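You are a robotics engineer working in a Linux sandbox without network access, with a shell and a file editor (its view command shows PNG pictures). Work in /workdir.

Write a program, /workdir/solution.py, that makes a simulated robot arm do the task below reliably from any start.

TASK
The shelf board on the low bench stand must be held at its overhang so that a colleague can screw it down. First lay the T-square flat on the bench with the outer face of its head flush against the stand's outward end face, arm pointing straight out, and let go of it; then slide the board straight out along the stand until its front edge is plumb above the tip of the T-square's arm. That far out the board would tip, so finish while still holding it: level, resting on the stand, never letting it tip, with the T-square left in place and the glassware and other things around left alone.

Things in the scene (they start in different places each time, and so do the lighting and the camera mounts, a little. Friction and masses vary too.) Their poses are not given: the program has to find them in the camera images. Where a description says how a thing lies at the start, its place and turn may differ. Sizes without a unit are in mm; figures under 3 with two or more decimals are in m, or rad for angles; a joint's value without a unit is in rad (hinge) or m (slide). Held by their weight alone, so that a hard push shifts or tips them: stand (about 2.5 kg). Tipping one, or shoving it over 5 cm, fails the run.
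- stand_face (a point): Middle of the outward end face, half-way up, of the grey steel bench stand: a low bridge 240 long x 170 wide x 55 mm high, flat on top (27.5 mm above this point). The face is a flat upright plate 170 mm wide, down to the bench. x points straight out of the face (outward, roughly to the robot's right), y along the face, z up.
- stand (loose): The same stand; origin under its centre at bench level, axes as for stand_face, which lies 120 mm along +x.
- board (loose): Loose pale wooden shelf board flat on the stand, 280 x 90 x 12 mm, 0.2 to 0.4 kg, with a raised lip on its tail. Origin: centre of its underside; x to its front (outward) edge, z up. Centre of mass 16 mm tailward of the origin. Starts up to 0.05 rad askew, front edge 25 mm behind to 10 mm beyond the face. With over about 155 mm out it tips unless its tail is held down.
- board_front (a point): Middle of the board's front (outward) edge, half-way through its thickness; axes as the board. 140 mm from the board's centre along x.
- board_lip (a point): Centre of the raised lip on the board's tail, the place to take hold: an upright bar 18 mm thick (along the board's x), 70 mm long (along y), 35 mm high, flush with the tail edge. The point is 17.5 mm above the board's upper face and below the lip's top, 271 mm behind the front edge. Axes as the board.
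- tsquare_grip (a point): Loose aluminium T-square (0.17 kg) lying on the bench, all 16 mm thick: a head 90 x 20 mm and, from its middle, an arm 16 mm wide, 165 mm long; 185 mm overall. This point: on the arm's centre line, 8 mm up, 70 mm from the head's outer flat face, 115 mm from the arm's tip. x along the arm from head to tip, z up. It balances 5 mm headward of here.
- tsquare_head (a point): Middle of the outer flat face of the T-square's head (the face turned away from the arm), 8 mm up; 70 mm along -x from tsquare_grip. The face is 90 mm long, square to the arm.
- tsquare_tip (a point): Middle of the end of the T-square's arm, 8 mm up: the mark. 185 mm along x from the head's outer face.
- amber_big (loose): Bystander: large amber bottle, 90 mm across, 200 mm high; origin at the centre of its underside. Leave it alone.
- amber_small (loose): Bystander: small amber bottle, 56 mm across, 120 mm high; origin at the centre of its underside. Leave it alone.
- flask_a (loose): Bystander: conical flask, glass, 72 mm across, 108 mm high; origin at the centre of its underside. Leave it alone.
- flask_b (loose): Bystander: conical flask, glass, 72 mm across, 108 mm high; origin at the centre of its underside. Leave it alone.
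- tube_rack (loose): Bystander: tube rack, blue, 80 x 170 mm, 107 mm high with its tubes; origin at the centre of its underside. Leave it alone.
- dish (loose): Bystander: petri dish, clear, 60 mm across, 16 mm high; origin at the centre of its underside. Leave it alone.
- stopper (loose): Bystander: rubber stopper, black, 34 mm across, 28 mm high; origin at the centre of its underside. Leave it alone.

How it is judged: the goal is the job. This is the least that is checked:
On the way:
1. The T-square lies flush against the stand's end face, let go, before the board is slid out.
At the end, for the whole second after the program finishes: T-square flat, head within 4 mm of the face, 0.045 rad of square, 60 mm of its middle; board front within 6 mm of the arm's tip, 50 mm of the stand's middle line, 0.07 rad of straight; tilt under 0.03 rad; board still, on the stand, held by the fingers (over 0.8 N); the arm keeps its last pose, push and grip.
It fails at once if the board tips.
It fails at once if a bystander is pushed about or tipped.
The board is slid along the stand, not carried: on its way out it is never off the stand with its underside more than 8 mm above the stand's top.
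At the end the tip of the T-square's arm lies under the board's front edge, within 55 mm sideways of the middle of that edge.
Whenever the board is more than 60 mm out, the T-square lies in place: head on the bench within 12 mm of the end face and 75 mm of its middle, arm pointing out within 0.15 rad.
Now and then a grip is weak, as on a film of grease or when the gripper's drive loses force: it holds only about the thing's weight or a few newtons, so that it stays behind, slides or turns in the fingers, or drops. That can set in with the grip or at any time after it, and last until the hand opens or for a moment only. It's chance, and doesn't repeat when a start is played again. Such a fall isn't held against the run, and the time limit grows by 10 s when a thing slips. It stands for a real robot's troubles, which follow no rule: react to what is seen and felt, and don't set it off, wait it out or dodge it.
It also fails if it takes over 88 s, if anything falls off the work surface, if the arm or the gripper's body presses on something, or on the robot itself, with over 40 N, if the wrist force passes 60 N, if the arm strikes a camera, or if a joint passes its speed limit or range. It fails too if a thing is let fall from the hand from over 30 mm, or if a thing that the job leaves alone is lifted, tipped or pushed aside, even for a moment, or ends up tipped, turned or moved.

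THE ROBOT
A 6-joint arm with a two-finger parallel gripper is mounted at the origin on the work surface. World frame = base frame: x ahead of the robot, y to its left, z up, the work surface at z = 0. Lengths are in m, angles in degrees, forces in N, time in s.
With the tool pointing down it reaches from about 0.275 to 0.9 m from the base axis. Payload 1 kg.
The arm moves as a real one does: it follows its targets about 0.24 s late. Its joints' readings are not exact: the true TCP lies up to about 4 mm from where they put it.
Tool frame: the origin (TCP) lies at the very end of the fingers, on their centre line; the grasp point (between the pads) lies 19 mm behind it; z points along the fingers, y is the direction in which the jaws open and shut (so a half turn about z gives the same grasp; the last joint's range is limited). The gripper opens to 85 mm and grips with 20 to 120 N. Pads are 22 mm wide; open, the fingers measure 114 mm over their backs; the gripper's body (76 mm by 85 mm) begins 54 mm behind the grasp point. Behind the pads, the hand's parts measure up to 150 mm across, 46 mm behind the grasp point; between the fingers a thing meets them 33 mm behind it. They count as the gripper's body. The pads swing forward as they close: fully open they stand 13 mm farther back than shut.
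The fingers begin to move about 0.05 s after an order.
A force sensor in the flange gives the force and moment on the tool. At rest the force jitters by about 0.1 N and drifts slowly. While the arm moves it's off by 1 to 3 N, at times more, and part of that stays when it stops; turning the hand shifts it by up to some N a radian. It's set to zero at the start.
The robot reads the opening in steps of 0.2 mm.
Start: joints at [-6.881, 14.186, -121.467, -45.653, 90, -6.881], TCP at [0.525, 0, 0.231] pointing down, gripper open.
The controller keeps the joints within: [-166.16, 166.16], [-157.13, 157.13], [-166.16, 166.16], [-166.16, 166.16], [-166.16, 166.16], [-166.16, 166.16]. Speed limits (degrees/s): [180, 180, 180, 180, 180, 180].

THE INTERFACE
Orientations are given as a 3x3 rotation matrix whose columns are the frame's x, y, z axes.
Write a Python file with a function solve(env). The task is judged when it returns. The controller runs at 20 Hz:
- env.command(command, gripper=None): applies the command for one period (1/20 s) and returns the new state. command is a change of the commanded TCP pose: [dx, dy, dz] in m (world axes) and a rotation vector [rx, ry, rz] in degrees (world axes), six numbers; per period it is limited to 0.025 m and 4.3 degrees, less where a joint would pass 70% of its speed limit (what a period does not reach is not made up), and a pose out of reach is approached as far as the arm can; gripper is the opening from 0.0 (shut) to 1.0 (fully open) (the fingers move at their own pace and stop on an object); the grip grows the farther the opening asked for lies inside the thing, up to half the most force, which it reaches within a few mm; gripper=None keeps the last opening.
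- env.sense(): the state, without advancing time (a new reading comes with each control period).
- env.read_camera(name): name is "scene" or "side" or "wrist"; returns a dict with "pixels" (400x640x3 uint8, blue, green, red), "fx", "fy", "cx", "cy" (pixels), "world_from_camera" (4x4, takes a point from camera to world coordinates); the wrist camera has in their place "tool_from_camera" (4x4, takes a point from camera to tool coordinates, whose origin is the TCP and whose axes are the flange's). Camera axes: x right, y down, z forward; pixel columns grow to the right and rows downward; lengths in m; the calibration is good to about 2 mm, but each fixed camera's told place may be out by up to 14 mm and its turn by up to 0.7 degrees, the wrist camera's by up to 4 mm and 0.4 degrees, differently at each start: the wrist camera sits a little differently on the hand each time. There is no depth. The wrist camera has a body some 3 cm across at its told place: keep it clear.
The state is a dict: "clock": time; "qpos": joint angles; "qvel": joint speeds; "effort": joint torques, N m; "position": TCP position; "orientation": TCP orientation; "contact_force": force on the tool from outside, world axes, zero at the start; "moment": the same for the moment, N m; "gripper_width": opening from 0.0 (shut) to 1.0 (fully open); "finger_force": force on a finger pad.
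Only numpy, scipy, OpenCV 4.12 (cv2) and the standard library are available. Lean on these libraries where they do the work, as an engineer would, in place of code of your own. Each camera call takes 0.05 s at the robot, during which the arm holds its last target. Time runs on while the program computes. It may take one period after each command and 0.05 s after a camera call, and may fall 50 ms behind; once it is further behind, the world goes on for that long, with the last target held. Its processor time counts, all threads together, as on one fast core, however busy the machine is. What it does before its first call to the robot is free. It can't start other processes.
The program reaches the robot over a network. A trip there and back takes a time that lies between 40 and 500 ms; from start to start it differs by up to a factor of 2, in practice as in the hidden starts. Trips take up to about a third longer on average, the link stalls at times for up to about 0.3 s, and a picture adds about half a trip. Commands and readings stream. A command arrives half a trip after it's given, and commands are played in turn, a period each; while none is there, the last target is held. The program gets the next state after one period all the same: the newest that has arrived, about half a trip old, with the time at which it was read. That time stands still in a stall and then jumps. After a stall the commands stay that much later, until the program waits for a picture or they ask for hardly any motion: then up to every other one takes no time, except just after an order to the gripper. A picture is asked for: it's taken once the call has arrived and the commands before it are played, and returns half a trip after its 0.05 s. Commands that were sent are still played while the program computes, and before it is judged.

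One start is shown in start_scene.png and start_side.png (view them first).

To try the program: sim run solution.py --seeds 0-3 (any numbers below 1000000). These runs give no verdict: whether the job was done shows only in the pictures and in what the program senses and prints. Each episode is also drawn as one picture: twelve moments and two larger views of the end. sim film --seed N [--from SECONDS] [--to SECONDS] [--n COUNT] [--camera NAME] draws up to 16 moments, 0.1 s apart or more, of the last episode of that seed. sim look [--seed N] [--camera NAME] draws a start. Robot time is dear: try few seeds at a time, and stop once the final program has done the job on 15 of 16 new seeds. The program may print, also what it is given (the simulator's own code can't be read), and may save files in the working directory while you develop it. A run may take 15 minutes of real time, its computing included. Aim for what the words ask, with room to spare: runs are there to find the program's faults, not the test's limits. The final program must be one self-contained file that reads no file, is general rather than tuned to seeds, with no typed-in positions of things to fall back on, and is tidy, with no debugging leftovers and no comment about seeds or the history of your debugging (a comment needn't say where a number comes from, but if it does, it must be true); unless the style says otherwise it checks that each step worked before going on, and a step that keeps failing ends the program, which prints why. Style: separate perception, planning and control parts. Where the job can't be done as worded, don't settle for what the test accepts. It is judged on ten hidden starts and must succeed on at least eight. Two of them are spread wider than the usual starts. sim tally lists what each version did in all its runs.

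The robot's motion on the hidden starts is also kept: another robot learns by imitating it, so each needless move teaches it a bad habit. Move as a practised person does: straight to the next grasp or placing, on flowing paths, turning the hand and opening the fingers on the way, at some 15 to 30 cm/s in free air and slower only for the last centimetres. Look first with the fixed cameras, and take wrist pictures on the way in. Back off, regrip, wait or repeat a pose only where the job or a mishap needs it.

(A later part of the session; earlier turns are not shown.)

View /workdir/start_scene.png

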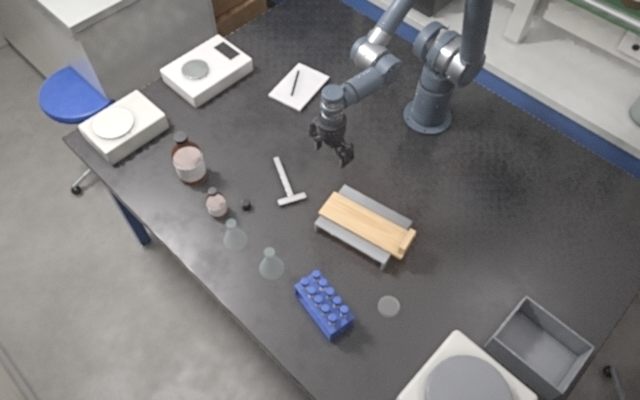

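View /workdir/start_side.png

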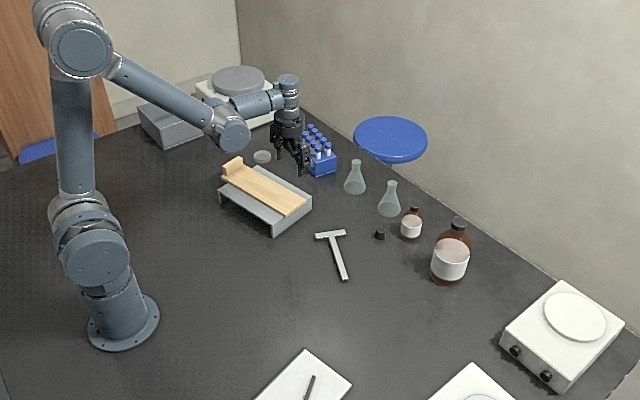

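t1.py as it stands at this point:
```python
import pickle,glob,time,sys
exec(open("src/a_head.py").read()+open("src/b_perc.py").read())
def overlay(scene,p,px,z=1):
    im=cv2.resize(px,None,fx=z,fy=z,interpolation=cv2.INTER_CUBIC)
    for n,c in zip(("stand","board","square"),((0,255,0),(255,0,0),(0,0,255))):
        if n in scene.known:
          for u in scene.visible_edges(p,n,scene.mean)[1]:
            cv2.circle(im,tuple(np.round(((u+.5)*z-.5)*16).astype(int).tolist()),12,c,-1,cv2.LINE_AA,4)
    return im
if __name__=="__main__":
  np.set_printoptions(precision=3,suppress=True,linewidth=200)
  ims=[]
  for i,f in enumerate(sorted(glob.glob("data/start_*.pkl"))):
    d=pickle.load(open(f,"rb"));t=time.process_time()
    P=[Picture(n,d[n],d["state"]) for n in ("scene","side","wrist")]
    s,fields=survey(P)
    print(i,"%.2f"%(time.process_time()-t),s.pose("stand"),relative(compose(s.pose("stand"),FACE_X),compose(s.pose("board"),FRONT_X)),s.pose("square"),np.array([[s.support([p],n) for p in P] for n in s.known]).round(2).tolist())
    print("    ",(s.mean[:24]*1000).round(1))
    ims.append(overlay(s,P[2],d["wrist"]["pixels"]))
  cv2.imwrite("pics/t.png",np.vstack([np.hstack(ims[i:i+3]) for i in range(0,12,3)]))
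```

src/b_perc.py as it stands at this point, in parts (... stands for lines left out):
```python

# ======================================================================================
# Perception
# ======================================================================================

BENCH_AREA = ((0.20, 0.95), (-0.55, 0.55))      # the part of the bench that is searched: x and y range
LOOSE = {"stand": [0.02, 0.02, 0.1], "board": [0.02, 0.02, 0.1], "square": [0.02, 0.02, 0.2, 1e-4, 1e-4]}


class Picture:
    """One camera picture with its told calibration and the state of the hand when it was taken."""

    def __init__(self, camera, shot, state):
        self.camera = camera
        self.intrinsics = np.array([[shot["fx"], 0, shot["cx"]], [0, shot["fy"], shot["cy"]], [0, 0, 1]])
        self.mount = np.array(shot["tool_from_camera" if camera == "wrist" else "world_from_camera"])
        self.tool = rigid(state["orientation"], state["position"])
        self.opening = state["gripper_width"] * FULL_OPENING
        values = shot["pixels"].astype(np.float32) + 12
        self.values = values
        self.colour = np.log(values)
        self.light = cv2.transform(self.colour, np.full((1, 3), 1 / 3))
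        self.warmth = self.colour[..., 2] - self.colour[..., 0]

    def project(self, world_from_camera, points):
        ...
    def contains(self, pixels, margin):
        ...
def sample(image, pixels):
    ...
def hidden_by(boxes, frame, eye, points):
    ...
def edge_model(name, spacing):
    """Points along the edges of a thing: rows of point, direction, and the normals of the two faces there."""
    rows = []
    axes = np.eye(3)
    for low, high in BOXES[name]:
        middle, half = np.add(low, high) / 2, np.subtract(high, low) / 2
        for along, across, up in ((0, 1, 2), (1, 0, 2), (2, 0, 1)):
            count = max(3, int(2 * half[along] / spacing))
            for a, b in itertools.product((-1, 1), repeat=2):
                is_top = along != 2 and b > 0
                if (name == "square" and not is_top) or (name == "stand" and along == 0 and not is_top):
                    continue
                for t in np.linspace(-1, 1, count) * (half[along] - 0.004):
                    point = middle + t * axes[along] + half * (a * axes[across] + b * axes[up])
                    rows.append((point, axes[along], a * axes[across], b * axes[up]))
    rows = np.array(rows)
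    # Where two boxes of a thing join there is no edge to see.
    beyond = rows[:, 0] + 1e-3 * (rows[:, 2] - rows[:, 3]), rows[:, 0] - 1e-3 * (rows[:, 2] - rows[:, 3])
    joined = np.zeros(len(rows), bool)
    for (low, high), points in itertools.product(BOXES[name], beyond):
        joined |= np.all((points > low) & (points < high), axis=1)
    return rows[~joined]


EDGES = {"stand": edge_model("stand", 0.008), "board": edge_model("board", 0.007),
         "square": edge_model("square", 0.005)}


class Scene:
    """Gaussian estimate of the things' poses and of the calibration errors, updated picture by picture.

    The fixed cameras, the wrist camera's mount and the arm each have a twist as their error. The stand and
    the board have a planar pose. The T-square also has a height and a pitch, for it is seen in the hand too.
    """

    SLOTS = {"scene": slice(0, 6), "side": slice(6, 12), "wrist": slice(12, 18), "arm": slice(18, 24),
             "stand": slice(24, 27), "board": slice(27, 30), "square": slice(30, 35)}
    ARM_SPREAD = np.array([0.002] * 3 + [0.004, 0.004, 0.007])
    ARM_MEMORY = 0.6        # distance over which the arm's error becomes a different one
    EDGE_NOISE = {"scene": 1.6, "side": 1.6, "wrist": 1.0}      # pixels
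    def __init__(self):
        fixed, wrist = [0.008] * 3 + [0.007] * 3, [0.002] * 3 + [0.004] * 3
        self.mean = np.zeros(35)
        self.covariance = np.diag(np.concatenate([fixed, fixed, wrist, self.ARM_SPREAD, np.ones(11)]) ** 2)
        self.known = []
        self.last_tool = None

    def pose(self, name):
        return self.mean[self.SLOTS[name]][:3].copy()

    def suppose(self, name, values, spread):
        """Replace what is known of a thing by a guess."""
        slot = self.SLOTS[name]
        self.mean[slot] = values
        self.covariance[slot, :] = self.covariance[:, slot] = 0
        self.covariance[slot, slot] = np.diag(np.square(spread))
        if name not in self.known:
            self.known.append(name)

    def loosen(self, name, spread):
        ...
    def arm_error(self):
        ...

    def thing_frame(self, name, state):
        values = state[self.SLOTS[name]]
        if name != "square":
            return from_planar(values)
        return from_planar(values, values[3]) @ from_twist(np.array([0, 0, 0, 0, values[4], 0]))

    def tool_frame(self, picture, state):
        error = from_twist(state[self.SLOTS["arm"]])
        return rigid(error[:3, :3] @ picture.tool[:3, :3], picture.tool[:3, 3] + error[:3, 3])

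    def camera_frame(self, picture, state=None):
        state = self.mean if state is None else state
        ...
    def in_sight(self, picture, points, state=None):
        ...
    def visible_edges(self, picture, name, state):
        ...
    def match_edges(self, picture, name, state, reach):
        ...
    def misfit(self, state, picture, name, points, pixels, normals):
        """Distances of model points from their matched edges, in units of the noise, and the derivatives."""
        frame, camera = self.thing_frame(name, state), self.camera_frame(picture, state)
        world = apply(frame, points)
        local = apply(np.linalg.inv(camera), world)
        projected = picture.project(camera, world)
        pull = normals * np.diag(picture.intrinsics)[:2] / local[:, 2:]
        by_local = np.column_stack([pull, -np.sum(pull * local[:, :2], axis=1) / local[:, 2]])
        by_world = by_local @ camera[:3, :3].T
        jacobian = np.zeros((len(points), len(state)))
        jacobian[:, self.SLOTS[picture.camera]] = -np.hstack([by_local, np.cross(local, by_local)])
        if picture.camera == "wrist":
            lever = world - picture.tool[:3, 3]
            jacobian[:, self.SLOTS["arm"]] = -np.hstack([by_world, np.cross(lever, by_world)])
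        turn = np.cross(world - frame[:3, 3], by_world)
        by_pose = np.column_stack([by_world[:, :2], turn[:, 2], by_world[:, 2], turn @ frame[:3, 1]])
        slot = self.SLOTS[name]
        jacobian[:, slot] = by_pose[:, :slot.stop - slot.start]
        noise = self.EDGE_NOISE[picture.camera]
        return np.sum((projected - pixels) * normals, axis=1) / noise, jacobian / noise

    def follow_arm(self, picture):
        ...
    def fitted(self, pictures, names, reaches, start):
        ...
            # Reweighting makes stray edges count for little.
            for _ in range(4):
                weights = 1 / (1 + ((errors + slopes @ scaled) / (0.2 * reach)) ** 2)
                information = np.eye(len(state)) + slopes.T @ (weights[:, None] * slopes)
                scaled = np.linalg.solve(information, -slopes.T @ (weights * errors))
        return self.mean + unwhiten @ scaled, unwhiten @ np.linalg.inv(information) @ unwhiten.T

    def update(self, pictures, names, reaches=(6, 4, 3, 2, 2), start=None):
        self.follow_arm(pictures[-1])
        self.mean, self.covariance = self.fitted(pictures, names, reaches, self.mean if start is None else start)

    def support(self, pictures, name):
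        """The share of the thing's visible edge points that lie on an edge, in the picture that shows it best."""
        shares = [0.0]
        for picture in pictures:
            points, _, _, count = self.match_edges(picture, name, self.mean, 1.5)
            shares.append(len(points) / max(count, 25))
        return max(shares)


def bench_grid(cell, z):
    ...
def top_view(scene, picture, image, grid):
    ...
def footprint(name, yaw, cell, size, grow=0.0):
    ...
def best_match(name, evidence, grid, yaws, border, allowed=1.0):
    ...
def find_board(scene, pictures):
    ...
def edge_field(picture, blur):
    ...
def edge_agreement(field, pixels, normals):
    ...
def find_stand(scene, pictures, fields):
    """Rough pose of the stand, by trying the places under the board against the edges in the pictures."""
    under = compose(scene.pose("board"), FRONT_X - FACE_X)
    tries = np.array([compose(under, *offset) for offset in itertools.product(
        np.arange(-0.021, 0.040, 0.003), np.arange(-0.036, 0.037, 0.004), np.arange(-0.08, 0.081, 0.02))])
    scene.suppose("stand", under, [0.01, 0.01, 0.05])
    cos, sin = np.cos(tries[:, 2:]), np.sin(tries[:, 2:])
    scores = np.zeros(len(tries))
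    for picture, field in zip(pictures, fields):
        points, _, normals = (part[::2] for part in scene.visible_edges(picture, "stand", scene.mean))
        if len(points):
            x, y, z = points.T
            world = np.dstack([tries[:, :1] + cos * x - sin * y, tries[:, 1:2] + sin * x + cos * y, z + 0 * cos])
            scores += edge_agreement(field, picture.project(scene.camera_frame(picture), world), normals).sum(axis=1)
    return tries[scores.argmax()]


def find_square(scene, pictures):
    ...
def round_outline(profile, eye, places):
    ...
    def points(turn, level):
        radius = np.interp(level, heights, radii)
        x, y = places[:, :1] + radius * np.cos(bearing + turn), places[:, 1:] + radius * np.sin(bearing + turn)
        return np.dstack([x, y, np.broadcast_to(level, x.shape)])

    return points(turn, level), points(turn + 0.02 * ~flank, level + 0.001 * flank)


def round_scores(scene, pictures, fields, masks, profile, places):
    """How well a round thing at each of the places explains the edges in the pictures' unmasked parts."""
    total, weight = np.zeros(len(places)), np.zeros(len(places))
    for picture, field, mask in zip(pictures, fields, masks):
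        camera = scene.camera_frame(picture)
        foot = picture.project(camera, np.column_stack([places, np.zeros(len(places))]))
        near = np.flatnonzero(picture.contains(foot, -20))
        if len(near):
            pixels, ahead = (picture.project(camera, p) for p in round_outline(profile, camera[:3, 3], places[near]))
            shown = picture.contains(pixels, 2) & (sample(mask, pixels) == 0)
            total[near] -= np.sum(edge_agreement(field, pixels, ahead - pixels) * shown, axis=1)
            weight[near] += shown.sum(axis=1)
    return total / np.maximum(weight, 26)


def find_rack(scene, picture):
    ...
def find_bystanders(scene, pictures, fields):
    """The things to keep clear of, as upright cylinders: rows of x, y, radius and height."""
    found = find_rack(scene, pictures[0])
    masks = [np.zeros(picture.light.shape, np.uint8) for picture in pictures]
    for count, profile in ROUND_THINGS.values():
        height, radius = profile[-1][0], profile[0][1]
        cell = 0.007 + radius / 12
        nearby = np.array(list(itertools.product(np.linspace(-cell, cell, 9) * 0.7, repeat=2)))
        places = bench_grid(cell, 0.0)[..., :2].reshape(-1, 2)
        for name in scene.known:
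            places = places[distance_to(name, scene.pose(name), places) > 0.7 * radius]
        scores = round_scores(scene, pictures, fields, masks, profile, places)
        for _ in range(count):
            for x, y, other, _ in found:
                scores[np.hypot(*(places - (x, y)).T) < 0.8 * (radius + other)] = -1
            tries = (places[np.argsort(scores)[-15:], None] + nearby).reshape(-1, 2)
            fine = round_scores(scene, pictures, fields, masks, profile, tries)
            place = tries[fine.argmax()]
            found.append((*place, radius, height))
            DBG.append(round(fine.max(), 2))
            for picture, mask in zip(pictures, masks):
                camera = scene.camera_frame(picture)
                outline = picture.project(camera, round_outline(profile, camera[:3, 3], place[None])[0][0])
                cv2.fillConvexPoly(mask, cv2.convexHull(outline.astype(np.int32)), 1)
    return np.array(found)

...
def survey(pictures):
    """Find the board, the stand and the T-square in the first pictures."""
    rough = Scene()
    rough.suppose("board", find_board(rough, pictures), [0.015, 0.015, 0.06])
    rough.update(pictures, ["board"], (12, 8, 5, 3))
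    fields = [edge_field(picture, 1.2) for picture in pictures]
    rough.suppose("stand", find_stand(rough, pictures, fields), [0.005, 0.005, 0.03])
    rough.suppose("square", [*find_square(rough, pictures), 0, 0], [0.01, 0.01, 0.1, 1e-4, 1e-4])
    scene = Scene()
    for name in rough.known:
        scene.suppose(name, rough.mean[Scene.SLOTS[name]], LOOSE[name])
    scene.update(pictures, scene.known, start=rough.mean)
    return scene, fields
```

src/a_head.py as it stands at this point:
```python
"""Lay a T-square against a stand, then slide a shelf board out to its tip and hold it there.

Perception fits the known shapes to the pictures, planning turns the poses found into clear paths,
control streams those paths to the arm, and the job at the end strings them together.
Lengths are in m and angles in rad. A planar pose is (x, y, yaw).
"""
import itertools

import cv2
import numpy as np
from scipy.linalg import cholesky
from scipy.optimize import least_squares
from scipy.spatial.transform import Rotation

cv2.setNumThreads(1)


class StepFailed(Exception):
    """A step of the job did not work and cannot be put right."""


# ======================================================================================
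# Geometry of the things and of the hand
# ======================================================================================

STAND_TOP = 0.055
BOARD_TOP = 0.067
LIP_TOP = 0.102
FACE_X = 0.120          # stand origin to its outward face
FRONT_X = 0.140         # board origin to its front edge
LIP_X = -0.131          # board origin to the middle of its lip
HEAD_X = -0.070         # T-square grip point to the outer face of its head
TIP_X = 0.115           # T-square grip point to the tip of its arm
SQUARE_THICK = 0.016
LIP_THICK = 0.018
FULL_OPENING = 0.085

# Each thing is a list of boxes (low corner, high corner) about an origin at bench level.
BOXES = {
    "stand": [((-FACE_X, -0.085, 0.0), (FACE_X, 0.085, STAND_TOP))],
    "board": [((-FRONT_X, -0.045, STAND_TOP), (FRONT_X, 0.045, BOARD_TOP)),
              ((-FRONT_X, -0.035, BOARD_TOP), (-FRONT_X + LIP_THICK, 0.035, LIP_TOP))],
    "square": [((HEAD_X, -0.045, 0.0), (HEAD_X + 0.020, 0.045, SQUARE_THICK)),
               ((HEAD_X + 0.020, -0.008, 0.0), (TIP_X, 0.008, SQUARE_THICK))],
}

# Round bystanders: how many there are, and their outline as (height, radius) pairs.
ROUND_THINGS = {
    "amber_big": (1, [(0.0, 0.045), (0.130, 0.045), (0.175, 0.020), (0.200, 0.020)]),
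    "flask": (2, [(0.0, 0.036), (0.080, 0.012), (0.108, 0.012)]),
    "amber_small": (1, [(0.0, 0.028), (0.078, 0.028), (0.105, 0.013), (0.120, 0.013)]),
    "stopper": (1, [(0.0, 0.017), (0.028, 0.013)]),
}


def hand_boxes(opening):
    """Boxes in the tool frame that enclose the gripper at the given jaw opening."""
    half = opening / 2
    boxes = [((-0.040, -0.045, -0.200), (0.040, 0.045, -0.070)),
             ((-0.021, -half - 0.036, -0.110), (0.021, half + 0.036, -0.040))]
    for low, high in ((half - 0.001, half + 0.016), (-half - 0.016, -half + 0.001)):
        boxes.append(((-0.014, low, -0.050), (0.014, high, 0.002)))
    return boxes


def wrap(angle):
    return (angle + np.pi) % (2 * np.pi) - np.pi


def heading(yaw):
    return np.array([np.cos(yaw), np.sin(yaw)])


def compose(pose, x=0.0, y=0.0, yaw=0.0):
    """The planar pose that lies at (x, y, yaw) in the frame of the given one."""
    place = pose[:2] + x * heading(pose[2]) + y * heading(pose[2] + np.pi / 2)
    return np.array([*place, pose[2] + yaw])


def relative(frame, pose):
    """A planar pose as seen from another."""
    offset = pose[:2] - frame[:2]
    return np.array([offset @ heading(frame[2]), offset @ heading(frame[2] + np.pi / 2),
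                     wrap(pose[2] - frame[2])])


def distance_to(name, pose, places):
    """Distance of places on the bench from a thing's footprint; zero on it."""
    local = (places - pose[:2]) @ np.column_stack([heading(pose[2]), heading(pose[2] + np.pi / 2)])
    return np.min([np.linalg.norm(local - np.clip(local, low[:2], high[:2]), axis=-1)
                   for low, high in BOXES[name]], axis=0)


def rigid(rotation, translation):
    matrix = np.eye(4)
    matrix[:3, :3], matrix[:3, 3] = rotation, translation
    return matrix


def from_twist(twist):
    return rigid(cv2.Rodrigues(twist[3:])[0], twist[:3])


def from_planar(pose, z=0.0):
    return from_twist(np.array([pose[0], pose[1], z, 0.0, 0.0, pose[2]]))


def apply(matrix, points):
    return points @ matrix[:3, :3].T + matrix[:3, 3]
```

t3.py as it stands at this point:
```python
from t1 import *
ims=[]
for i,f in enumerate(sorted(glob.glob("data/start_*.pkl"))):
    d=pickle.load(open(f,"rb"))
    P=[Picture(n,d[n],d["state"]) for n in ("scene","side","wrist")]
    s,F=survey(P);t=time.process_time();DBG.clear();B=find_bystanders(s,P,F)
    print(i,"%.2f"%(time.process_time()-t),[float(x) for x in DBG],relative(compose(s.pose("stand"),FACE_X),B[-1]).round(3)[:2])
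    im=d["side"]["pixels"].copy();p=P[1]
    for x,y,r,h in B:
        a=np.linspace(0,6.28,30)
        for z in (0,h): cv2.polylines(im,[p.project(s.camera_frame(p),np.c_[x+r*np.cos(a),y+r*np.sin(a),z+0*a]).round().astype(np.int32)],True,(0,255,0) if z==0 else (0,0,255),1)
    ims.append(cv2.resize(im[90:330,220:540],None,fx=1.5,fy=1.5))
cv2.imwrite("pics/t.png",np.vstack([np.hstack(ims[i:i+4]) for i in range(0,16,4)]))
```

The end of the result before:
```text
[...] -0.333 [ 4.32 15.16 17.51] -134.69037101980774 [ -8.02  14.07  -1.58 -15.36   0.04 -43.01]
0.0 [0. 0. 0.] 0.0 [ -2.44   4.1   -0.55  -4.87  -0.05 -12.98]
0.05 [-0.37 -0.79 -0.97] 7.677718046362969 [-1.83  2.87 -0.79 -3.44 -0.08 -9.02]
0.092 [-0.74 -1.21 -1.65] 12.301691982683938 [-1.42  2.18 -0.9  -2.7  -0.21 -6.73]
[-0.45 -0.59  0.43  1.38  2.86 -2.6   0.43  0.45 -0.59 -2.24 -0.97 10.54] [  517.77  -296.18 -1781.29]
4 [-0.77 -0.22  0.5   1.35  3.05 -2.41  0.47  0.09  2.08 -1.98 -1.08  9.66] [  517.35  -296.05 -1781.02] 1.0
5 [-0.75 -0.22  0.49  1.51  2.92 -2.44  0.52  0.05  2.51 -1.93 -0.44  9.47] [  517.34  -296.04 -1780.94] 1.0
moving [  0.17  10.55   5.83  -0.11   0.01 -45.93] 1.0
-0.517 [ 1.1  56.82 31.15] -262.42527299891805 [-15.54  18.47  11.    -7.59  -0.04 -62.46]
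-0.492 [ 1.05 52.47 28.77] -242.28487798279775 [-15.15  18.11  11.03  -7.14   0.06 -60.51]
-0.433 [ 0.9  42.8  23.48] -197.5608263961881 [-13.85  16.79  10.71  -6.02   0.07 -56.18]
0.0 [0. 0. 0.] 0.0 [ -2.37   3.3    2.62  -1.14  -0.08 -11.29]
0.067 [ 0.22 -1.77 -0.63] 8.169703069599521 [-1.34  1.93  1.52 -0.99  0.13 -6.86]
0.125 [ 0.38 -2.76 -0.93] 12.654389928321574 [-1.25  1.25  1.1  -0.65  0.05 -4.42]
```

```bash
cd /workdir; python3 - <<'E'
s=open("src/b_perc.py").read()
def rep(a,b):
    global s
    assert a in s,a
    s=s.replace(a,b)
rep('''LOOSE = {"stand": [0.02, 0.02, 0.1], "board": [0.02, 0.02, 0.1], "square": [0.02, 0.02, 0.2, 1e-4, 1e-4]}
''','''ROUGHLY = (0.02, 0.02, 0.15)                    # spread of a planar pose that is only roughly known
WIDE_SEARCH = (16, 10, 6, 4, 3, 2)              # reaches of successive edge searches, in pixels
NARROW_SEARCH = (6, 4, 3, 2, 2)
''')
rep('''    def __init__(self, camera, shot, state):
''','''    def __init__(self, camera, shot, tool, opening):
''')
rep('''        self.tool = rigid(state["orientation"], state["position"])
        self.opening = state["gripper_width"] * FULL_OPENING
        values = shot["pixels"].astype(np.float32) + 12
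        self.values = values
        self.colour = np.log(values)
''','''        self.tool, self.opening = tool, opening
        self.values = shot["pixels"].astype(np.float32) + 12
        self.colour = np.log(self.values)
''')
rep('''The stand and
    the board have a planar pose. The T-square also has a height and a pitch, for it is seen in the hand too.''','''Each thing
    has a planar pose, and a rise and a pitch that are nil while it lies flat.''')
rep('"stand": slice(24, 27), "board": slice(27, 30), "square": slice(30, 35)}','"stand": slice(24, 29), "board": slice(29, 34), "square": slice(34, 39)}')
rep("np.zeros(35)","np.zeros(39)");rep("np.ones(11)","np.ones(15)")
rep("ARM_SPREAD = np.array([0.002] * 3 + [0.004, 0.004, 0.007])","ARM_SPREAD = np.array([0.002, 0.002, 0.0012, 0.003, 0.003, 0.007])")
a=s.index("    def suppose");b=s.index("    def tool_frame")
s=s[:a]+'''    def rise_and_pitch(self, name):
        return self.mean[self.SLOTS[name]][3:].copy()

    def suppose(self, name, pose, spread, rise=0.0, give=(1e-4, 1e-4)):
        """Replace what is known of a thing by a guess; give is the spread of its rise and its pitch."""
        slot = self.SLOTS[name]
        self.mean[slot] = [*pose, rise, 0.0]
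        self.covariance[slot, :] = self.covariance[:, slot] = 0
        self.covariance[slot, slot] = np.diag(np.square([*spread, *give]))
        if name not in self.known:
            self.known.append(name)

    def loosen(self, name, spread):
        """Allow that a thing, or an error, may have changed a little."""
        slot = self.SLOTS[name]
        self.covariance[slot, slot] += np.diag(np.square(spread))

    def arm_error(self):
        """True minus reported (x, y, z, yaw) of the hand, where it was when the last picture was taken."""
        return self.mean[self.SLOTS["arm"]][[0, 1, 2, 5]]

    def thing_frame(self, name, state=None):
        values = (self.mean if state is None else state)[self.SLOTS[name]]
        return from_planar(values, values[3]) @ from_twist(np.array([0, 0, 0, 0, values[4], 0]))

'''+s[b:]
rep('''        by_pose = np.column_stack([by_world[:, :2], turn[:, 2], by_world[:, 2], turn @ frame[:3, 1]])
        slot = self.SLOTS[name]
        jacobian[:, slot] = by_pose[:, :slot.stop - slot.start]
''','''        jacobian[:, self.SLOTS[name]] = np.column_stack(
            [by_world[:, :2], turn[:, 2], by_world[:, 2], turn @ frame[:3, 1]])
''')
rep("reaches=(6, 4, 3, 2, 2), start","reaches=NARROW_SEARCH, start")
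rep('''        self.follow_arm(pictures[-1])
''','''        """Fit the named things to pictures that were all taken with the hand in one place."""
        self.follow_arm(pictures[-1])
''')
rep('[*find_square(rough, pictures), 0, 0], [0.01, 0.01, 0.1, 1e-4, 1e-4])','find_square(rough, pictures), ROUGHLY)')
rep('rough.mean[Scene.SLOTS[name]], LOOSE[name])','rough.pose(name), ROUGHLY)')
rep('find_board(rough, pictures), [0.015, 0.015, 0.06])','find_board(rough, pictures), ROUGHLY)')
rep('''find_stand(rough, pictures, fields), [0.005, 0.005, 0.03])''','find_stand(rough, pictures, fields), ROUGHLY)')
rep('''under, [0.01, 0.01, 0.05])''','under, ROUGHLY)')
# stopper: darkness cue
rep('''def round_scores(scene, pictures, fields, masks, profile, places):
    """How well a round thing at each of the places explains the edges in the pictures' unmasked parts."""''','''def round_scores(scene, pictures, fields, masks, profile, black, places):
    """How well a round thing at each of the places explains the pictures' unmasked parts.

    Edges along its outline speak for it, and for a black thing so does being darker than its surroundings.
    """''')
rep('''            total[near] -= np.sum(edge_agreement(field, pixels, ahead - pixels) * shown, axis=1)
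''','''            merit = -edge_agreement(field, pixels, ahead - pixels)
            if black:
                spokes = 0.45 * (pixels - pixels.mean(axis=1, keepdims=True))
                step = sample(picture.light, pixels + spokes) - sample(picture.light, pixels - spokes)
                merit += 0.5 * np.clip(step / 0.15, -1, 1)
            total[near] += np.sum(merit * shown, axis=1)
''')
rep("for count, profile in ROUND_THINGS.values():","for name, (count, profile) in ROUND_THINGS.items():\n        black = name == \"stopper\"")
rep("        for name in scene.known:\n            places = places[distance_to(name, scene.pose(name), places)","        for other in scene.known:\n            places = places[distance_to(other, scene.pose(other), places)")
rep("masks, profile, places)\n        for _","masks, profile, black, places)\n        for _");rep("masks, profile, tries)","masks, profile, black, tries)")
rep("cell = 0.007 + radius / 12","cell = 0.004 + radius / 7")
rep("DBG.append(round(fine.max(), 2))","DBG.append(round(fine.max(), 2)); black and DBG.append(round(scores[np.hypot(*(places - place).T) > .03].max(), 2))")
open("src/b_perc.py","w").write(s)
E
sed -i 's/Picture(n,d\[n\],d\["state"\])/Pic(n,d[n],d["state"])/' t1.py t3.py
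sed -i 's/^def overlay/def Pic(n,sh,st): return Picture(n,sh,rigid(st["orientation"],st["position"]),st["gripper_width"]*.085)\ndef overlay/' t1.py
OMP_NUM_THREADS=1 python3 t3.py
cat > src/c_plan.py <<'E'


# ======================================================================================
# Planning
# ======================================================================================
# A hand pose is (x, y, z, yaw) of the TCP, fingers pointing down. The jaws close along the hand's y.

PERIOD = 0.05
YAW_LENGTH = 0.2            # a turn of one rad counts as this much travel
CRUISE = 0.27
ACCELERATION = 0.6
CLEARANCE = 0.025           # the gap wanted between anything that moves and its surroundings
WRIST_LIMIT = np.radians(160)
WRIST_OFFSET = 0.063        # the TCP lies this far beside the plane of the arm
BALANCE_X = -0.005          # where the T-square balances, from its grip point


def planar(hand):
    return hand[[0, 1, 3]]


def at_height(pose, z):
    return np.array([pose[0], pose[1], z, pose[2]])


def raised(hand, height):
    return hand + (0.0, 0.0, height, 0.0)


def carried_to(hand, pose, goal):
    """The planar pose of the hand that brings a held thing from its pose to the goal by the shorter turn."""
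    grip = relative(pose, planar(hand))
    return np.array([*compose(goal, *grip)[:2], hand[3] + wrap(goal[2] - pose[2])])


def hand_parts(opening):
    """The hand as upright cylinders in its own frame: rows of x, y, radius and height of the underside."""
    half = opening / 2
    parts = [(0.0, 0.0, 0.050, 0.070), (0.074, 0.022, 0.027, 0.120)]        # the body and the camera
    for side in (-1, 1):
        parts += [(0.0, side * (half + 0.005), 0.013, 0.0), (0.0, side * (half + 0.015), 0.022, 0.038)]
    return np.array(parts)


def square_parts(pose, underside):
    """The T-square at a planar pose as upright cylinders, like those of the hand."""
    spots = [(HEAD_X + 0.010, y, 0.012) for y in np.linspace(-0.036, 0.036, 5)]
    spots += [(x, 0.0, 0.010) for x in np.linspace(HEAD_X + 0.030, TIP_X - 0.007, 9)]
    return np.array([(*compose(pose, x, y)[:2], radius, underside) for x, y, radius in spots])


def gaps_along(hands, parts, bystanders, solids=()):
    """For each hand pose, the least gap between the parts and the bystanders or the solids (name, pose)."""
    cos, sin = np.cos(hands[:, 3:]), np.sin(hands[:, 3:])
    x, y, radius, underside = parts.T
    places = np.dstack([hands[:, :1] + cos * x - sin * y, hands[:, 1:2] + sin * x + cos * y])
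    bottoms = hands[:, 2:3] + underside
    gaps = [np.maximum(np.linalg.norm(places - (bx, by), axis=2) - radius - size, 2 * (bottoms - height))
            for bx, by, size, height in bystanders]
    for name, pose in solids:
        for box in BOXES[name]:
            gaps.append(np.maximum(distance_to([box], pose, places) - radius, 1.5 * (bottoms - box[1][2])))
    return np.min(gaps, axis=(0, 2))


def rounded_path(corners, radii):
    """Closely spaced hand poses along the corners, each inner corner cut by a curve within its radius."""
    scale = np.array([1, 1, 1, YAW_LENGTH])
    corners = np.array(corners) * scale
    points = [corners[0]]
    t = np.linspace(0, 1, 25)[:, None]
    for index, radius in enumerate(radii, start=1):
        corner, ends = corners[index], []
        for other in (index - 1, index + 1):
            leg = corners[other] - corner
            share = 0.9 if other in (0, len(corners) - 1) else 0.5
            ends.append(corner + leg * min(share, radius / (np.linalg.norm(leg) + 1e-9)))
        points += list((1 - t) ** 2 * ends[0] + 2 * t * (1 - t) * corner + t ** 2 * ends[1])
    points = np.array([*points, corners[-1]])
    along = np.concatenate([[0], np.cumsum(np.linalg.norm(np.diff(points, axis=0), axis=1) + 1e-9)])
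    stations = np.linspace(0, along[-1], max(12, int(along[-1] / 0.003)))
    return make_interp_spline(along, points, k=1)(stations) / scale


def step_lengths(path):
    return np.linalg.norm(np.diff(path, axis=0) * (1, 1, 1, YAW_LENGTH), axis=1)


def timed(path, speed=CRUISE, arrival=None):
    """One hand pose per period along the path. arrival is (distance, speed) for a slower last stretch."""
    steps = step_lengths(path) + 1e-9
    along = np.concatenate([[0], np.cumsum(steps)])
    tangents = np.diff(path, axis=0) * (1, 1, 1, YAW_LENGTH) / steps[:, None]
    bends = np.linalg.norm(np.diff(tangents, axis=0), axis=1) / steps[1:]
    limits = np.concatenate([[0], np.minimum(speed, np.sqrt(1.5 * ACCELERATION / (bends + 1e-9))), [0]])
    if arrival is not None:
        limits = np.where(along[-1] - along < arrival[0], np.minimum(limits, arrival[1]), limits)
    speeds = np.sqrt(np.min(limits ** 2 + 2 * ACCELERATION * np.abs(along - along[:, None]), axis=1))
    times = np.concatenate([[0], np.cumsum(2 * steps / (speeds[1:] + speeds[:-1]))])
    progress = np.interp(np.arange(-1, times[-1] / PERIOD + 3) * PERIOD, times, along)
    return make_interp_spline(along, path, k=1)(np.convolve(progress, np.ones(3) / 3, "valid").clip(0, along[-1]))


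def clear_path(start, goal, parts, bystanders, solids, lift=0.0):
    """The shortest path of a simple family that keeps clear; with a lift it leaves straight upward."""
    end_gaps = gaps_along(np.array([start, goal]), parts, bystanders, solids)
    detours = [(0.0, 0.0)] + [reach * heading(bearing) for reach in (0.04, 0.09) for bearing in np.arange(6) * np.pi / 3]
    options = []
    for extra, detour, turned in itertools.product((0.0, 0.03, 0.09, 0.18), detours, (0.5, 0.1, 0.9)):
        options.append((extra + 0.7 * np.linalg.norm(detour) + 0.04 * abs(turned - 0.5), extra, detour, turned))
    best = (np.inf, None, None)
    for effort, extra, detour, turned in sorted(options, key=lambda option: option[0]):
        if effort >= best[0]:
            break
        top = raised(start, lift + extra) if lift else start
        middle = (top + goal) / 2 + (*detour, extra / 2 if lift else extra, (turned - 0.5) * (goal[3] - start[3]))
        path = rounded_path([start, top, middle, goal], (0.06, 1.0)) if lift else rounded_path([start, middle, goal], (1.0,))
        checked = path[::3]
        travel = np.linalg.norm(checked[:, None, :3] - np.array([start, goal])[:, :3], axis=2)
        # Near its ends a path cannot be asked to keep much more room than there is at those ends.
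        wanted = np.minimum(CLEARANCE, np.min(end_gaps - 0.002 + 0.15 * travel, axis=1))
        gaps = gaps_along(checked, parts, bystanders, solids)
        cost = effort + 15 * max(0.0, np.max(wanted - gaps))
        if cost < best[0]:
            best = (cost, path, gaps.min())
    if best[2] < min(0.002, end_gaps.min() - 0.003):
        raise StepFailed("there is no clear way for the hand")
    return best[1]


def wrist_angle(pose):
    """The last joint's angle for a planar hand pose."""
    return np.arctan2(pose[1], pose[0]) - np.arcsin(WRIST_OFFSET / np.hypot(pose[0], pose[1])) - pose[2]


def choose_lines(face, board, bystanders, opening):
    """How far to the side of the stand's middle the T-square and the board are to end up.

    They stay near the middle, and the board on its own line, unless a bystander is in the way.
    """
    offsets = np.linspace(-0.04, 0.04, 41)
    fingers = hand_parts(opening)[2:] + (BALANCE_X, 0, 0, 0)
    parts = np.vstack([square_parts(np.zeros(3), 0.0), fingers])
    square_gaps = np.min([gaps_along(np.array([at_height(compose(face, out - HEAD_X, y), 0.0) for y in offsets]),
                                     parts, bystanders) for out in (0.0, 0.012)], axis=0)
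    tall = bystanders[bystanders[:, 3] > STAND_TOP - 0.01]
    reach = TIP_X - HEAD_X - FRONT_X
    board_gaps = np.array([np.min(distance_to(BOXES["board"], compose(face, reach, y), tall[:, :2]) - tall[:, 2])
                           for y in offsets])
    square_y, board_y = np.meshgrid(offsets, offsets, indexing="ij")
    apart = np.abs(square_y - board_y)
    cost = (0.3 * np.abs(square_y) + 0.2 * apart + 0.6 * np.abs(board_y - relative(face, board)[1])
            + 10 * np.maximum(0, apart - 0.026) + 10 * np.maximum(0, np.abs(board_y) - 0.032)
            + 150 * np.maximum(0, CLEARANCE - square_gaps[:, None]) ** 2
            + 150 * np.maximum(0, CLEARANCE - board_gaps) ** 2)
    row, column = np.unravel_index(cost.argmin(), cost.shape)
    if min(square_gaps[row], board_gaps[column]) < 0.002:
        raise StepFailed("a bystander leaves no room in front of the stand")
    return offsets[row], offsets[column]


def choose_square_grip(square, goal, bystanders, opening):
    """The planar hand pose for taking the T-square.

    It is taken where it balances, with the wrist camera over its head, as far as room and the wrist allow.
    """
    options = []
    for along, turn in itertools.product((0.0, 0.015, -0.015, 0.03), (np.pi, 0.0)):
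        pose = compose(square, BALANCE_X + along, 0.0, turn)
        pose[2] = wrap(pose[2])
        end = carried_to(at_height(pose, 0.0), square, goal)
        if max(abs(wrist_angle(pose)), abs(wrist_angle(end))) < WRIST_LIMIT:
            hands = np.array([at_height(pose, 0.0), at_height(end, 0.0)])
            gap = gaps_along(hands, hand_parts(opening), bystanders).min()
            options.append((abs(along) + 0.03 * (turn == 0) + 5 * max(0.0, 0.012 - gap), pose))
    if not options:
        raise StepFailed("the wrist cannot turn far enough for the T-square")
    return min(options, key=lambda option: option[0])[1]
E
cat > src/d_ctrl.py <<'E'


# ======================================================================================
# Control
# ======================================================================================

HOME = (0.525, 0.0, 0.2313, 0.0)        # the hand pose that the controller holds at the start
LEAD = 0.10                             # s by which commands run ahead, to make up for part of the arm's lag
SAFE_FORCE = 25.0
FIRM_GRIP = 25.0


class Arm:
    """Streams hand poses to the robot and keeps track of what was commanded."""

    def __init__(self, env):
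        self.env = env
        self.state = env.sense()
        self.target = np.array(HOME)        # in the robot's own reckoning
        self.error = np.zeros(4)            # true minus reckoned pose, as the cameras tell it
        self.jaws = FULL_OPENING
        self.moved = False
        self.trip = 0.5
        self.zero = np.zeros(3)

    @property
    def hand(self):
        """Where the hand comes to rest."""
        return self.target + self.error

    @property
    def force(self):
        return self.state["contact_force"] - self.zero

    @property
    def opening(self):
        return self.state["gripper_width"] * FULL_OPENING

    def tare(self):
        self.zero = np.array(self.state["contact_force"])

    def holds(self, thickness):
        return abs(self.opening + 0.002 - thickness) < 0.003 and self.state["finger_force"] > FIRM_GRIP

    def step(self, hand):
        """Command one period toward a hand pose, within what the controller takes at once."""
        change = hand - self.hand
        change /= max(1.0, np.linalg.norm(change[:3]) / 0.022, abs(change[3]) / np.radians(4.2))
        self.target = self.target + change
        self.moved = True
        self.state = self.env.command([*change[:3], 0.0, 0.0, np.degrees(change[3])], gripper=self.jaws / FULL_OPENING)

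    def hold(self, duration):
        for _ in range(round(duration / PERIOD)):
            self.step(self.hand)

    def catch_up(self, extra=0.15, until=lambda: False):
        """Hold still until the readings show the outcome of the commands given so far, or until told."""
        end = self.state["clock"] + self.trip + extra
        while self.state["clock"] < end and not until():
            self.step(self.hand)

    def follow(self, hands, alarm=lambda: False, steer=lambda hand: hand):
        """Stream a timed path. If the alarm goes off, or the hand meets something, stop and return False."""
        ahead = hands + LEAD / PERIOD * np.gradient(hands, axis=0)
        for index, hand in enumerate([*ahead[1:-1], hands[-1]]):
            self.step(steer(hand))
            if np.linalg.norm(self.force) > SAFE_FORCE:
                self.give_way()
                return False
            if alarm():
                self.step(steer(hands[min(index + 2, len(hands) - 1)]))
                return False
        return True

    def give_way(self):
        """Take back the commands that press the hand against something."""
        relief = self.state["position"] + self.error[:3] + 0.002 * self.force / np.linalg.norm(self.force)
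        hand = np.array([*relief, self.hand[3]])
        while np.linalg.norm(hand - self.hand) > 1e-6:
            self.step(hand)
        self.catch_up(0.3)

    def move(self, hand, speed=CRUISE, arrival=None, alarm=lambda: False):
        return self.follow(timed(rounded_path([self.hand, hand], ()), speed, arrival), alarm)

    def grip(self, thickness):
        """Close the jaws and tell whether they hold something of that thickness firmly."""
        self.jaws = 0.0
        self.catch_up(0.8, until=lambda: self.holds(thickness))
        return self.holds(thickness)

    def release(self, opening):
        self.jaws = opening
        self.catch_up(0.6, until=lambda: self.opening > opening - 0.005 and self.state["finger_force"] < 1)

    def look(self, *cameras):
        """Pictures from the cameras, taken when the hand has all but come to rest."""
        if self.moved:
            self.hold(max(0.1, 0.3 - (len(cameras) - 1) * self.trip))
        pictures, clocks = [], []
        for camera in cameras:
            shot = self.env.read_camera(camera)
            self.state = self.env.sense()
            clocks.append(self.state["clock"])
            pictures.append(Picture(camera, shot, self.tool_when_pictured(), self.opening))
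        if len(clocks) > 2:
            self.trip = np.diff(clocks).mean()
        return pictures

    def tool_when_pictured(self):
        """A picture is a little older than the state after it; a settling hand was then twice as far from rest."""
        position, orientation = np.array(self.state["position"]), np.array(self.state["orientation"])
        if self.moved:
            to_go = wrap(self.target[3] - np.arctan2(orientation[1, 0], orientation[0, 0]))
            position += np.clip(position - self.target[:3], -0.003, 0.003)
            orientation = from_planar((0, 0, -np.clip(to_go, -0.02, 0.02)))[:3, :3] @ orientation
        return rigid(orientation, position)
E
cat > src/e_job.py <<'E'


# ======================================================================================
# The job
# ======================================================================================

TRIES = 4
SQUARE_OPENING = 0.036      # jaws on the way to the T-square
RELEASE_OPENING = 0.028
LIP_OPENING = 0.040
SQUARE_GRIP_Z = 0.004       # fingertips above the bench
LIP_GRIP_Z = BOARD_TOP + 0.0025
HOVER_Z = 0.070
CARRY_HEIGHT = 0.040
STANDOFF = 0.025            # of the carried T-square from the face, where both are looked at
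SEEN = 0.6                  # share of a thing's edges that must be found for its pose to be trusted
PRESS = 5.0                 # N with which the board's tail is held down on the stand


class Job:
    def __init__(self, env):
        self.arm = Arm(env)
        pictures = self.arm.look("scene", "side", "wrist")
        self.scene, fields = survey(pictures)
        for name in self.scene.known:
            if self.scene.support(pictures, name) < SEEN:
                raise StepFailed(f"the {name} was not found in the first pictures")
        self.arm.error = self.scene.arm_error()
        self.bystanders = find_bystanders(self.scene, pictures, fields)
        self.square_line, self.board_line = choose_lines(
            self.face(), compose(self.scene.pose("board"), FRONT_X), self.bystanders, RELEASE_OPENING)
        dbg(self, "start", self.square_line, self.board_line, relative(self.face(), self.bystanders[-1]), DBG, self.arm.trip)

    def face(self):
        return compose(self.scene.pose("stand"), FACE_X)

    def solids(self, *names):
        return [(name, self.scene.pose(name)) for name in names]

    def observe(self, cameras, name):
        """Look, fit the named thing and then everything, and tell whether that thing was seen well."""
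        pictures = self.arm.look(*cameras)
        self.scene.update(pictures, self.scene.known, start=self.scene.homed_in(pictures, name))
        self.arm.error = self.scene.arm_error()
        dbg(self, "obs", name, [[round(self.scene.support([p], n), 2) for p in pictures] for n in self.scene.known], pictures=pictures)
        return self.scene.support(pictures, name) > SEEN

    def travel(self, goal, opening, solids, lift=0.0):
        """Bring the empty hand to a pose, setting the jaws on the way."""
        path = clear_path(self.arm.hand, goal, hand_parts(opening), self.bystanders, self.solids(*solids), lift)
        clear_z = self.arm.hand[2] + 0.6 * lift

        def set_jaws(hand):
            if hand[2] >= clear_z or not lift:
                self.arm.jaws = opening
            return hand

        if not self.arm.follow(timed(path), steer=set_jaws):
            raise StepFailed("the hand ran into something")

    # ---------------------------------------------------------------- the T-square

    def square_goal(self):
        return compose(self.face(), -HEAD_X, self.square_line)

    def square_offset(self):
        """The T-square's head as seen from the middle of the face: gap, sideways, turn."""
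        return relative(self.face(), compose(self.scene.pose("square"), HEAD_X))

    def square_in_place(self):
        gap, sideways, turn = self.square_offset()
        return abs(gap) < 0.0028 and abs(sideways - self.square_line) < 0.012 and abs(turn) < 0.03

    def square_grip(self):
        return choose_square_grip(self.scene.pose("square"), self.square_goal(), self.bystanders, SQUARE_OPENING)

    def find_square_again(self):
        """Let go, get the hand out of the way and search the bench for the T-square."""
        arm = self.arm
        arm.release(max(RELEASE_OPENING, arm.jaws))
        arm.move(at_height(planar(arm.hand), max(arm.hand[2], 0.14)))
        pictures = arm.look("scene", "side", "wrist")
        self.scene.suppose("square", find_square(self.scene, pictures), ROUGHLY)
        self.scene.update(pictures, self.scene.known, start=self.scene.homed_in(pictures, "square"))
        arm.error = self.scene.arm_error()
        dbg(self, "refind", self.scene.support(pictures, "square"), pictures=pictures)
        if self.scene.support(pictures, "square") < SEEN:
            raise StepFailed("the T-square was lost from sight")

    def take_square(self):
        arm = self.arm
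        grip = self.square_grip()
        self.travel(at_height(grip, HOVER_Z), SQUARE_OPENING, ("stand", "board"))
        along = relative(self.scene.pose("square"), grip)
        if not self.observe(["wrist"], "square"):
            return False
        grip = compose(self.scene.pose("square"), *along)
        grip[2] = arm.hand[3] + wrap(grip[2] - arm.hand[3])
        arm.tare()
        path = rounded_path([arm.hand, at_height(grip, 0.04), at_height(grip, SQUARE_GRIP_Z)], (0.02,))
        if not arm.follow(timed(path, 0.15, (0.015, 0.05))):
            return False
        arm.hold(0.1)
        return arm.grip(SQUARE_THICK)

    def carry_square(self):
        """Carry the T-square to just before the face and see how it lies there in the hand."""
        arm, scene = self.arm, self.scene
        start = arm.hand
        held = relative(planar(start), scene.pose("square"))
        held[1:] = 0.0, np.pi * round(held[2] / np.pi)      # the jaws have centred and aligned it
        end = carried_to(start, compose(planar(start), *held), compose(self.square_goal(), STANDOFF))
        parts = np.vstack([hand_parts(SQUARE_THICK), square_parts(held, -SQUARE_GRIP_Z)])
        path = clear_path(start, at_height(end, start[2] + CARRY_HEIGHT), parts, self.bystanders,
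                          self.solids("stand", "board"), CARRY_HEIGHT)
        if not arm.follow(timed(path, 0.22), alarm=lambda: arm.opening < SQUARE_THICK / 2):
            return False
        scene.suppose("square", compose(planar(arm.hand), *held), (0.003, 0.003, 0.02), CARRY_HEIGHT, (0.002, 0.03))
        head_in_view = held[0] ** 2 >= 0 and abs(held[2]) > 1
        seen = self.observe(["wrist"] if head_in_view else ["scene", "side", "wrist"], "square")
        return seen and arm.opening > SQUARE_THICK / 2

    def seat_square(self, bench_z):
        """Lower the T-square, bring its head up against the face until that is felt, and let go.

        bench_z is the height, in the robot's reckoning, at which the T-square was taken from the bench.
        """
        arm, scene = self.arm, self.scene
        outward = np.array([*heading(self.face()[2]), 0.0, 0.0])
        seat = at_height(carried_to(arm.hand, scene.pose("square"), self.square_goal()), bench_z + arm.error[2] + 0.0003)
        arm.tare()
        path = rounded_path([arm.hand, raised(seat + 0.010 * outward, 0.001), seat - 0.0006 * outward], (0.012,))
        if not arm.follow(timed(path, 0.10, (0.012, 0.025))):
            return False
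        for _ in range(5):
            arm.catch_up(0.2)
            dbg(self, "seat", arm.force @ outward[:3], arm.force)
            if arm.force @ outward[:3] > 1.5:
                break
            arm.move(arm.hand - 0.001 * outward)
        arm.release(RELEASE_OPENING)
        scene.suppose("square", self.square_goal(), (0.004, 0.004, 0.03))
        scene.loosen("stand", (0.0005, 0.0005, 0.002, 0, 0))
        return True

    def lay_square(self):
        """Lay the T-square against the face, and end above the board's lip with its place checked."""
        for _ in range(TRIES):
            if self.take_square():
                bench_z = self.arm.target[2]
                if self.carry_square() and self.seat_square(bench_z):
                    self.travel(at_height(self.lip_grip(), LIP_TOP + 0.03), LIP_OPENING, ("stand", "board"), 0.10)
                    self.observe(["side", "wrist"], "board")
                    if self.square_in_place():
                        return
                    continue
            print("The T-square got away; looking for it again.")
            self.find_square_again()
        raise StepFailed("the T-square could not be laid against the stand")

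    # ---------------------------------------------------------------- the board

    def lip_grip(self):
        pose = compose(self.scene.pose("board"), LIP_X, 0.0, np.pi / 2)
        return np.array([*pose[:2], wrap(pose[2])])

    def board_goal(self):
        gap, _, turn = self.square_offset()
        return compose(self.face(), max(gap, 0.0) + (TIP_X - HEAD_X) * np.cos(turn) - FRONT_X, self.board_line)

    def slide_board(self):
        arm, scene = self.arm, self.scene
        grip = self.lip_grip()
        path = rounded_path([arm.hand, at_height(grip, LIP_TOP + 0.005), at_height(grip, LIP_GRIP_Z)], (0.015,))
        arm.tare()
        arm.follow(timed(path, 0.15, (0.015, 0.05)))
        arm.hold(0.1)
        dbg(self, "lip", arm.grip(LIP_THICK), arm.force)
        start = arm.hand
        end = at_height(carried_to(start, scene.pose("board"), self.board_goal()), start[2])
        self.sink = 0.0

        def press(hand):
            on_stand = relative(self.face(), planar(hand))[0] > -2 * FACE_X + 0.02
            self.sink += np.clip((PRESS * on_stand - arm.force[2]) * 5e-5, -5e-4, 5e-4) * PERIOD
            return raised(hand, -self.sink)

        arm.follow(timed(rounded_path([start, end], ()), 0.10, (0.03, 0.04)), steer=press)
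        for _ in range(40):
            arm.step(press(end))
        dbg(self, "slid", self.sink, arm.force)
        scene.suppose("board", self.board_goal(), (0.004, 0.004, 0.02), 0.0, (0.001, 0.02))
        self.observe(["side", "wrist"], "board")
        dbg(self, "end", relative(self.board_goal(), scene.pose("board")), arm.force)


def solve(env):
    try:
        job = Job(env)
        job.lay_square()
        job.slide_board()
    except StepFailed as reason:
        print(f"Stopped: {reason}.")
E
python3 - <<'E'
s=open("src/b_perc.py").read()
s=s.replace("distance_to(other,","distance_to(BOXES[other],")
s=s.replace("    def support(",'''    def homed_in(self, pictures, name):
        """A state from which to start an update when the named thing may be well off its expected place."""
        self.follow_arm(pictures[-1])
        return self.fitted(pictures, [name], WIDE_SEARCH, self.mean)[0]

    def support(''')
open("src/b_perc.py","w").write(s)
s=open("src/a_head.py").read()
s=s.replace("def distance_to(name,","def distance_to(boxes,").replace("for low, high in BOXES[name]], axis=0)","for low, high in boxes], axis=0)").replace("from a thing's footprint","from the footprint of boxes at a planar pose")
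s=s.replace("from scipy.linalg import cholesky\nfrom scipy.optimize import least_squares\nfrom scipy.spatial.transform import Rotation\n","from scipy.interpolate import make_interp_spline\nfrom scipy.linalg import cholesky\n")
open("src/a_head.py","w").write(s)
E
cat >> src/logwrap.py <<'E'
_OV = []
def dbg(job, *a, pictures=None):
    np.set_printoptions(precision=4, suppress=True, linewidth=200)
    s = job.scene
    print("%.1f" % job.arm.state["clock"], *[np.round(x, 4) if isinstance(x, (float, np.ndarray)) else [float(y) for y in x] if x is DBG else x for x in a])
    if pictures:
        print("      err", (s.mean[12:24] * 1e3).round(1), "T", (job.square_offset() * 1e3).round(1), (s.rise_and_pitch("square") * 1e3).round(1), "B", (relative(job.face(), compose(s.pose("board"), FRONT_X)) * 1e3).round(1), (s.rise_and_pitch("board") * 1e3).round(1))
        job.arm.env.rec.append(("est", job.arm.state, s.mean.copy(), [(p.camera, p.tool, p.opening) for p in pictures]))
E
cat > mk.sh <<'E'
cat src/a_head.py src/b_perc.py src/c_plan.py src/d_ctrl.py src/e_job.py src/logwrap.py > dev.py
E
sh mk.sh; sim run dev.py --seeds 2-3
```

```text
0 0.44 [0.62, 0.67, 0.59, 0.51, 0.98, 0.58] [0.138 0.014]
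1 0.42 [0.62, 0.65, 0.61, 0.52, 0.75, 0.62] [0.07 0.13]
2 0.40 [0.57, 0.61, 0.59, 0.51, 0.99, 0.6] [0.223 0.253]
3 0.40 [0.58, 0.45, 0.45, 0.51, 0.91, 0.61] [0.11  0.147]
4 0.40 [0.58, 0.66, 0.64, 0.5, 1.04, 0.58] [0.079 0.322]
5 0.41 [0.61, 0.61, 0.6, 0.45, 0.94, 0.78] [0.299 0.225]
6 0.40 [0.58, 0.67, 0.61, 0.55, 0.95, 0.63] [0.052 0.044]
7 0.41 [0.66, 0.49, 0.41, 0.48, 1.02, 0.68] [0.192 0.208]
8 0.41 [0.51, 0.48, 0.48, 0.45, 0.99, 0.57] [0.247 0.107]
9 0.42 [0.53, 0.64, 0.6, 0.55, 0.94, 0.57] [0.198 0.041]
10 0.41 [0.63, 0.62, 0.58, 0.56, 0.98, 0.54] [0.148 0.211]
11 0.40 [0.64, 0.62, 0.61, 0.49, 0.88, 0.61] [0.173 0.274]
12 0.40 [0.51, 0.61, 0.46, 0.41, 0.91, 0.58] [0.118 0.113]
13 0.40 [0.56, 0.63, 0.58, 0.48, 0.96, 0.61] [0.163 0.143]
14 0.43 [0.54, 0.54, 0.53, 0.49, 1.04, 0.63] [ 0.181 -0.008]
15 0.40 [0.56, 0.58, 0.58, 0.41, 1.01, 0.7] [0.198 0.283]
seed 2: ran (21.37 s, 0.97 s of it while the program computed)
  peaks (forces smoothed over 0.04 s; joint_speed as a share of its limit): {'wrist_N': 8.71, 'joint_speed': 0.41}
  printed:
    0.9 start 0.0 0.0 [0.2226 0.2526 1.797 ] [0.57, 0.61, 0.59, 0.51, 0.99, 0.6] 0.3083
    4.1 obs square [[0.0], [0.0], [1.0]]
          err [-1.2 -1.1 -1.6  2.9  0.6 -3.6 -0.4  1.   1.   0.5 -1.3 11.9] T [ 190.5   89.5 -133.6] [-0. -0.] B [ -5.3   1.  -44.8] [ 0. -0.]
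    7.7 obs square [[0.8], [0.93], [1.0]]
          err [-1.3 -1.5 -1.7  1.3 -0.4 -3.5 -1.2  1.3  1.4 -2.1 -1.5 11.2] T [25.7  1.3 -1.7] [38.8  9.1] B [ -4.5   1.1 -44.1] [ 0. -0.]
    9.3 seat 4.2341 [-2.1669 -3.8669  2.8547]
    13.1 obs board [[0.98, 0.8], [1.0, 1.0], [1.0, 0.0]]
          err [-1.6 -1.8 -1.8  1.1 -0.6 -3.8  0.5  0.9  1.4 -1.6 -2.3 15.5] T [1.  0.6 0.6] [-0.  0.] B [ -4.6   1.3 -46.6] [ 0. -0.]
    14.6 lip True [1.2167 0.2326 0.3939]
    19.2 slid -0.0004 [1.0579 2.986  6.0918]
    19.9 obs board [[0.98, 0.4], [0.98, 1.0], [0.96, 0.0]]
          err [-1.5 -1.8 -1.7  0.8 -0.3 -3.7  0.  -2.  -0.7 -1.1 -2.6 11. ] T [1.2 0.6 1.4] [-0. -0.] B [183.9   2.1   5.1] [  0.3 -11.3]
    19.9 end [-0.0023  0.0013  0.0051] [1.2346 2.8337 5.5748]
    log 788278
seed 3: ran (22.33 s, 0.97 s of it while the program computed)
  peaks (forces smoothed over 0.04 s; joint_speed as a share of its limit): {'wrist_N': 10.74, 'joint_speed': 0.4}
  printed:
    1.0 start 0.0 -0.008 [0.1105 0.1473 1.5509] [0.58, 0.45, 0.45, 0.51, 0.91, 0.61] 0.3833
    4.6 obs square [[0.0], [0.0], [1.0]]
          err [-0.9 -0.2  0.8  1.5  3.7 -2.2  0.5 -0.   0.9 -1.2 -0.8  8.4] T [ 182.8  -25.7 -246.4] [-0. -0.] B [-21.5  -7.6 -34.7] [ 0. -0.]
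    8.2 obs square [[0.0], [1.0], [0.85]]
          err [-1.8  0.2  0.8  1.4  4.3 -1.6  0.4  0.3  0.1 -1.4 -1.1  9.2] T [27.9  1.1 14.3] [ 37.9 -13.6] B [-21.5  -7.6 -34.5] [ 0. -0.]
    9.9 seat 5.5016 [ 1.1189 -5.4649  1.3322]
    13.7 obs board [[1.0, 0.82], [1.0, 1.0], [1.0, 0.0]]
          err [-1.9  0.   0.7  1.2  4.  -1.7  1.2  0.3 -0.4  0.1 -1.2 10.2] T [ 1.  -0.3  0.2] [-0.  0.] B [-21.6  -7.7 -33.9] [ 0. -0.]
    15.3 lip True [-0.5895  0.2519  1.5685]
    20.0 slid -0.0009 [1.0714 3.3556 6.542 ]
    20.9 obs board [[0.99, 0.76], [0.99, 1.0], [1.0, 0.0]]
          err [-1.6  0.4  0.8  1.   4.3 -2.2 -0.8 -2.1 -0.3  0.2 -1.9  8. ] T [ 1.  -0.2 -1.3] [-0. -0.] B [183.3  -4.6   9.4] [ 0.3 -5.2]
    20.9 end [-0.0027  0.0021  0.0094] [1.0477 3.1542 6.6156]
    log 970968
seed 2 drawn, picture: /workdir/pics/film_20_2.png
seed 3 drawn, picture: /workdir/pics/film_20_3.png
2 run
```

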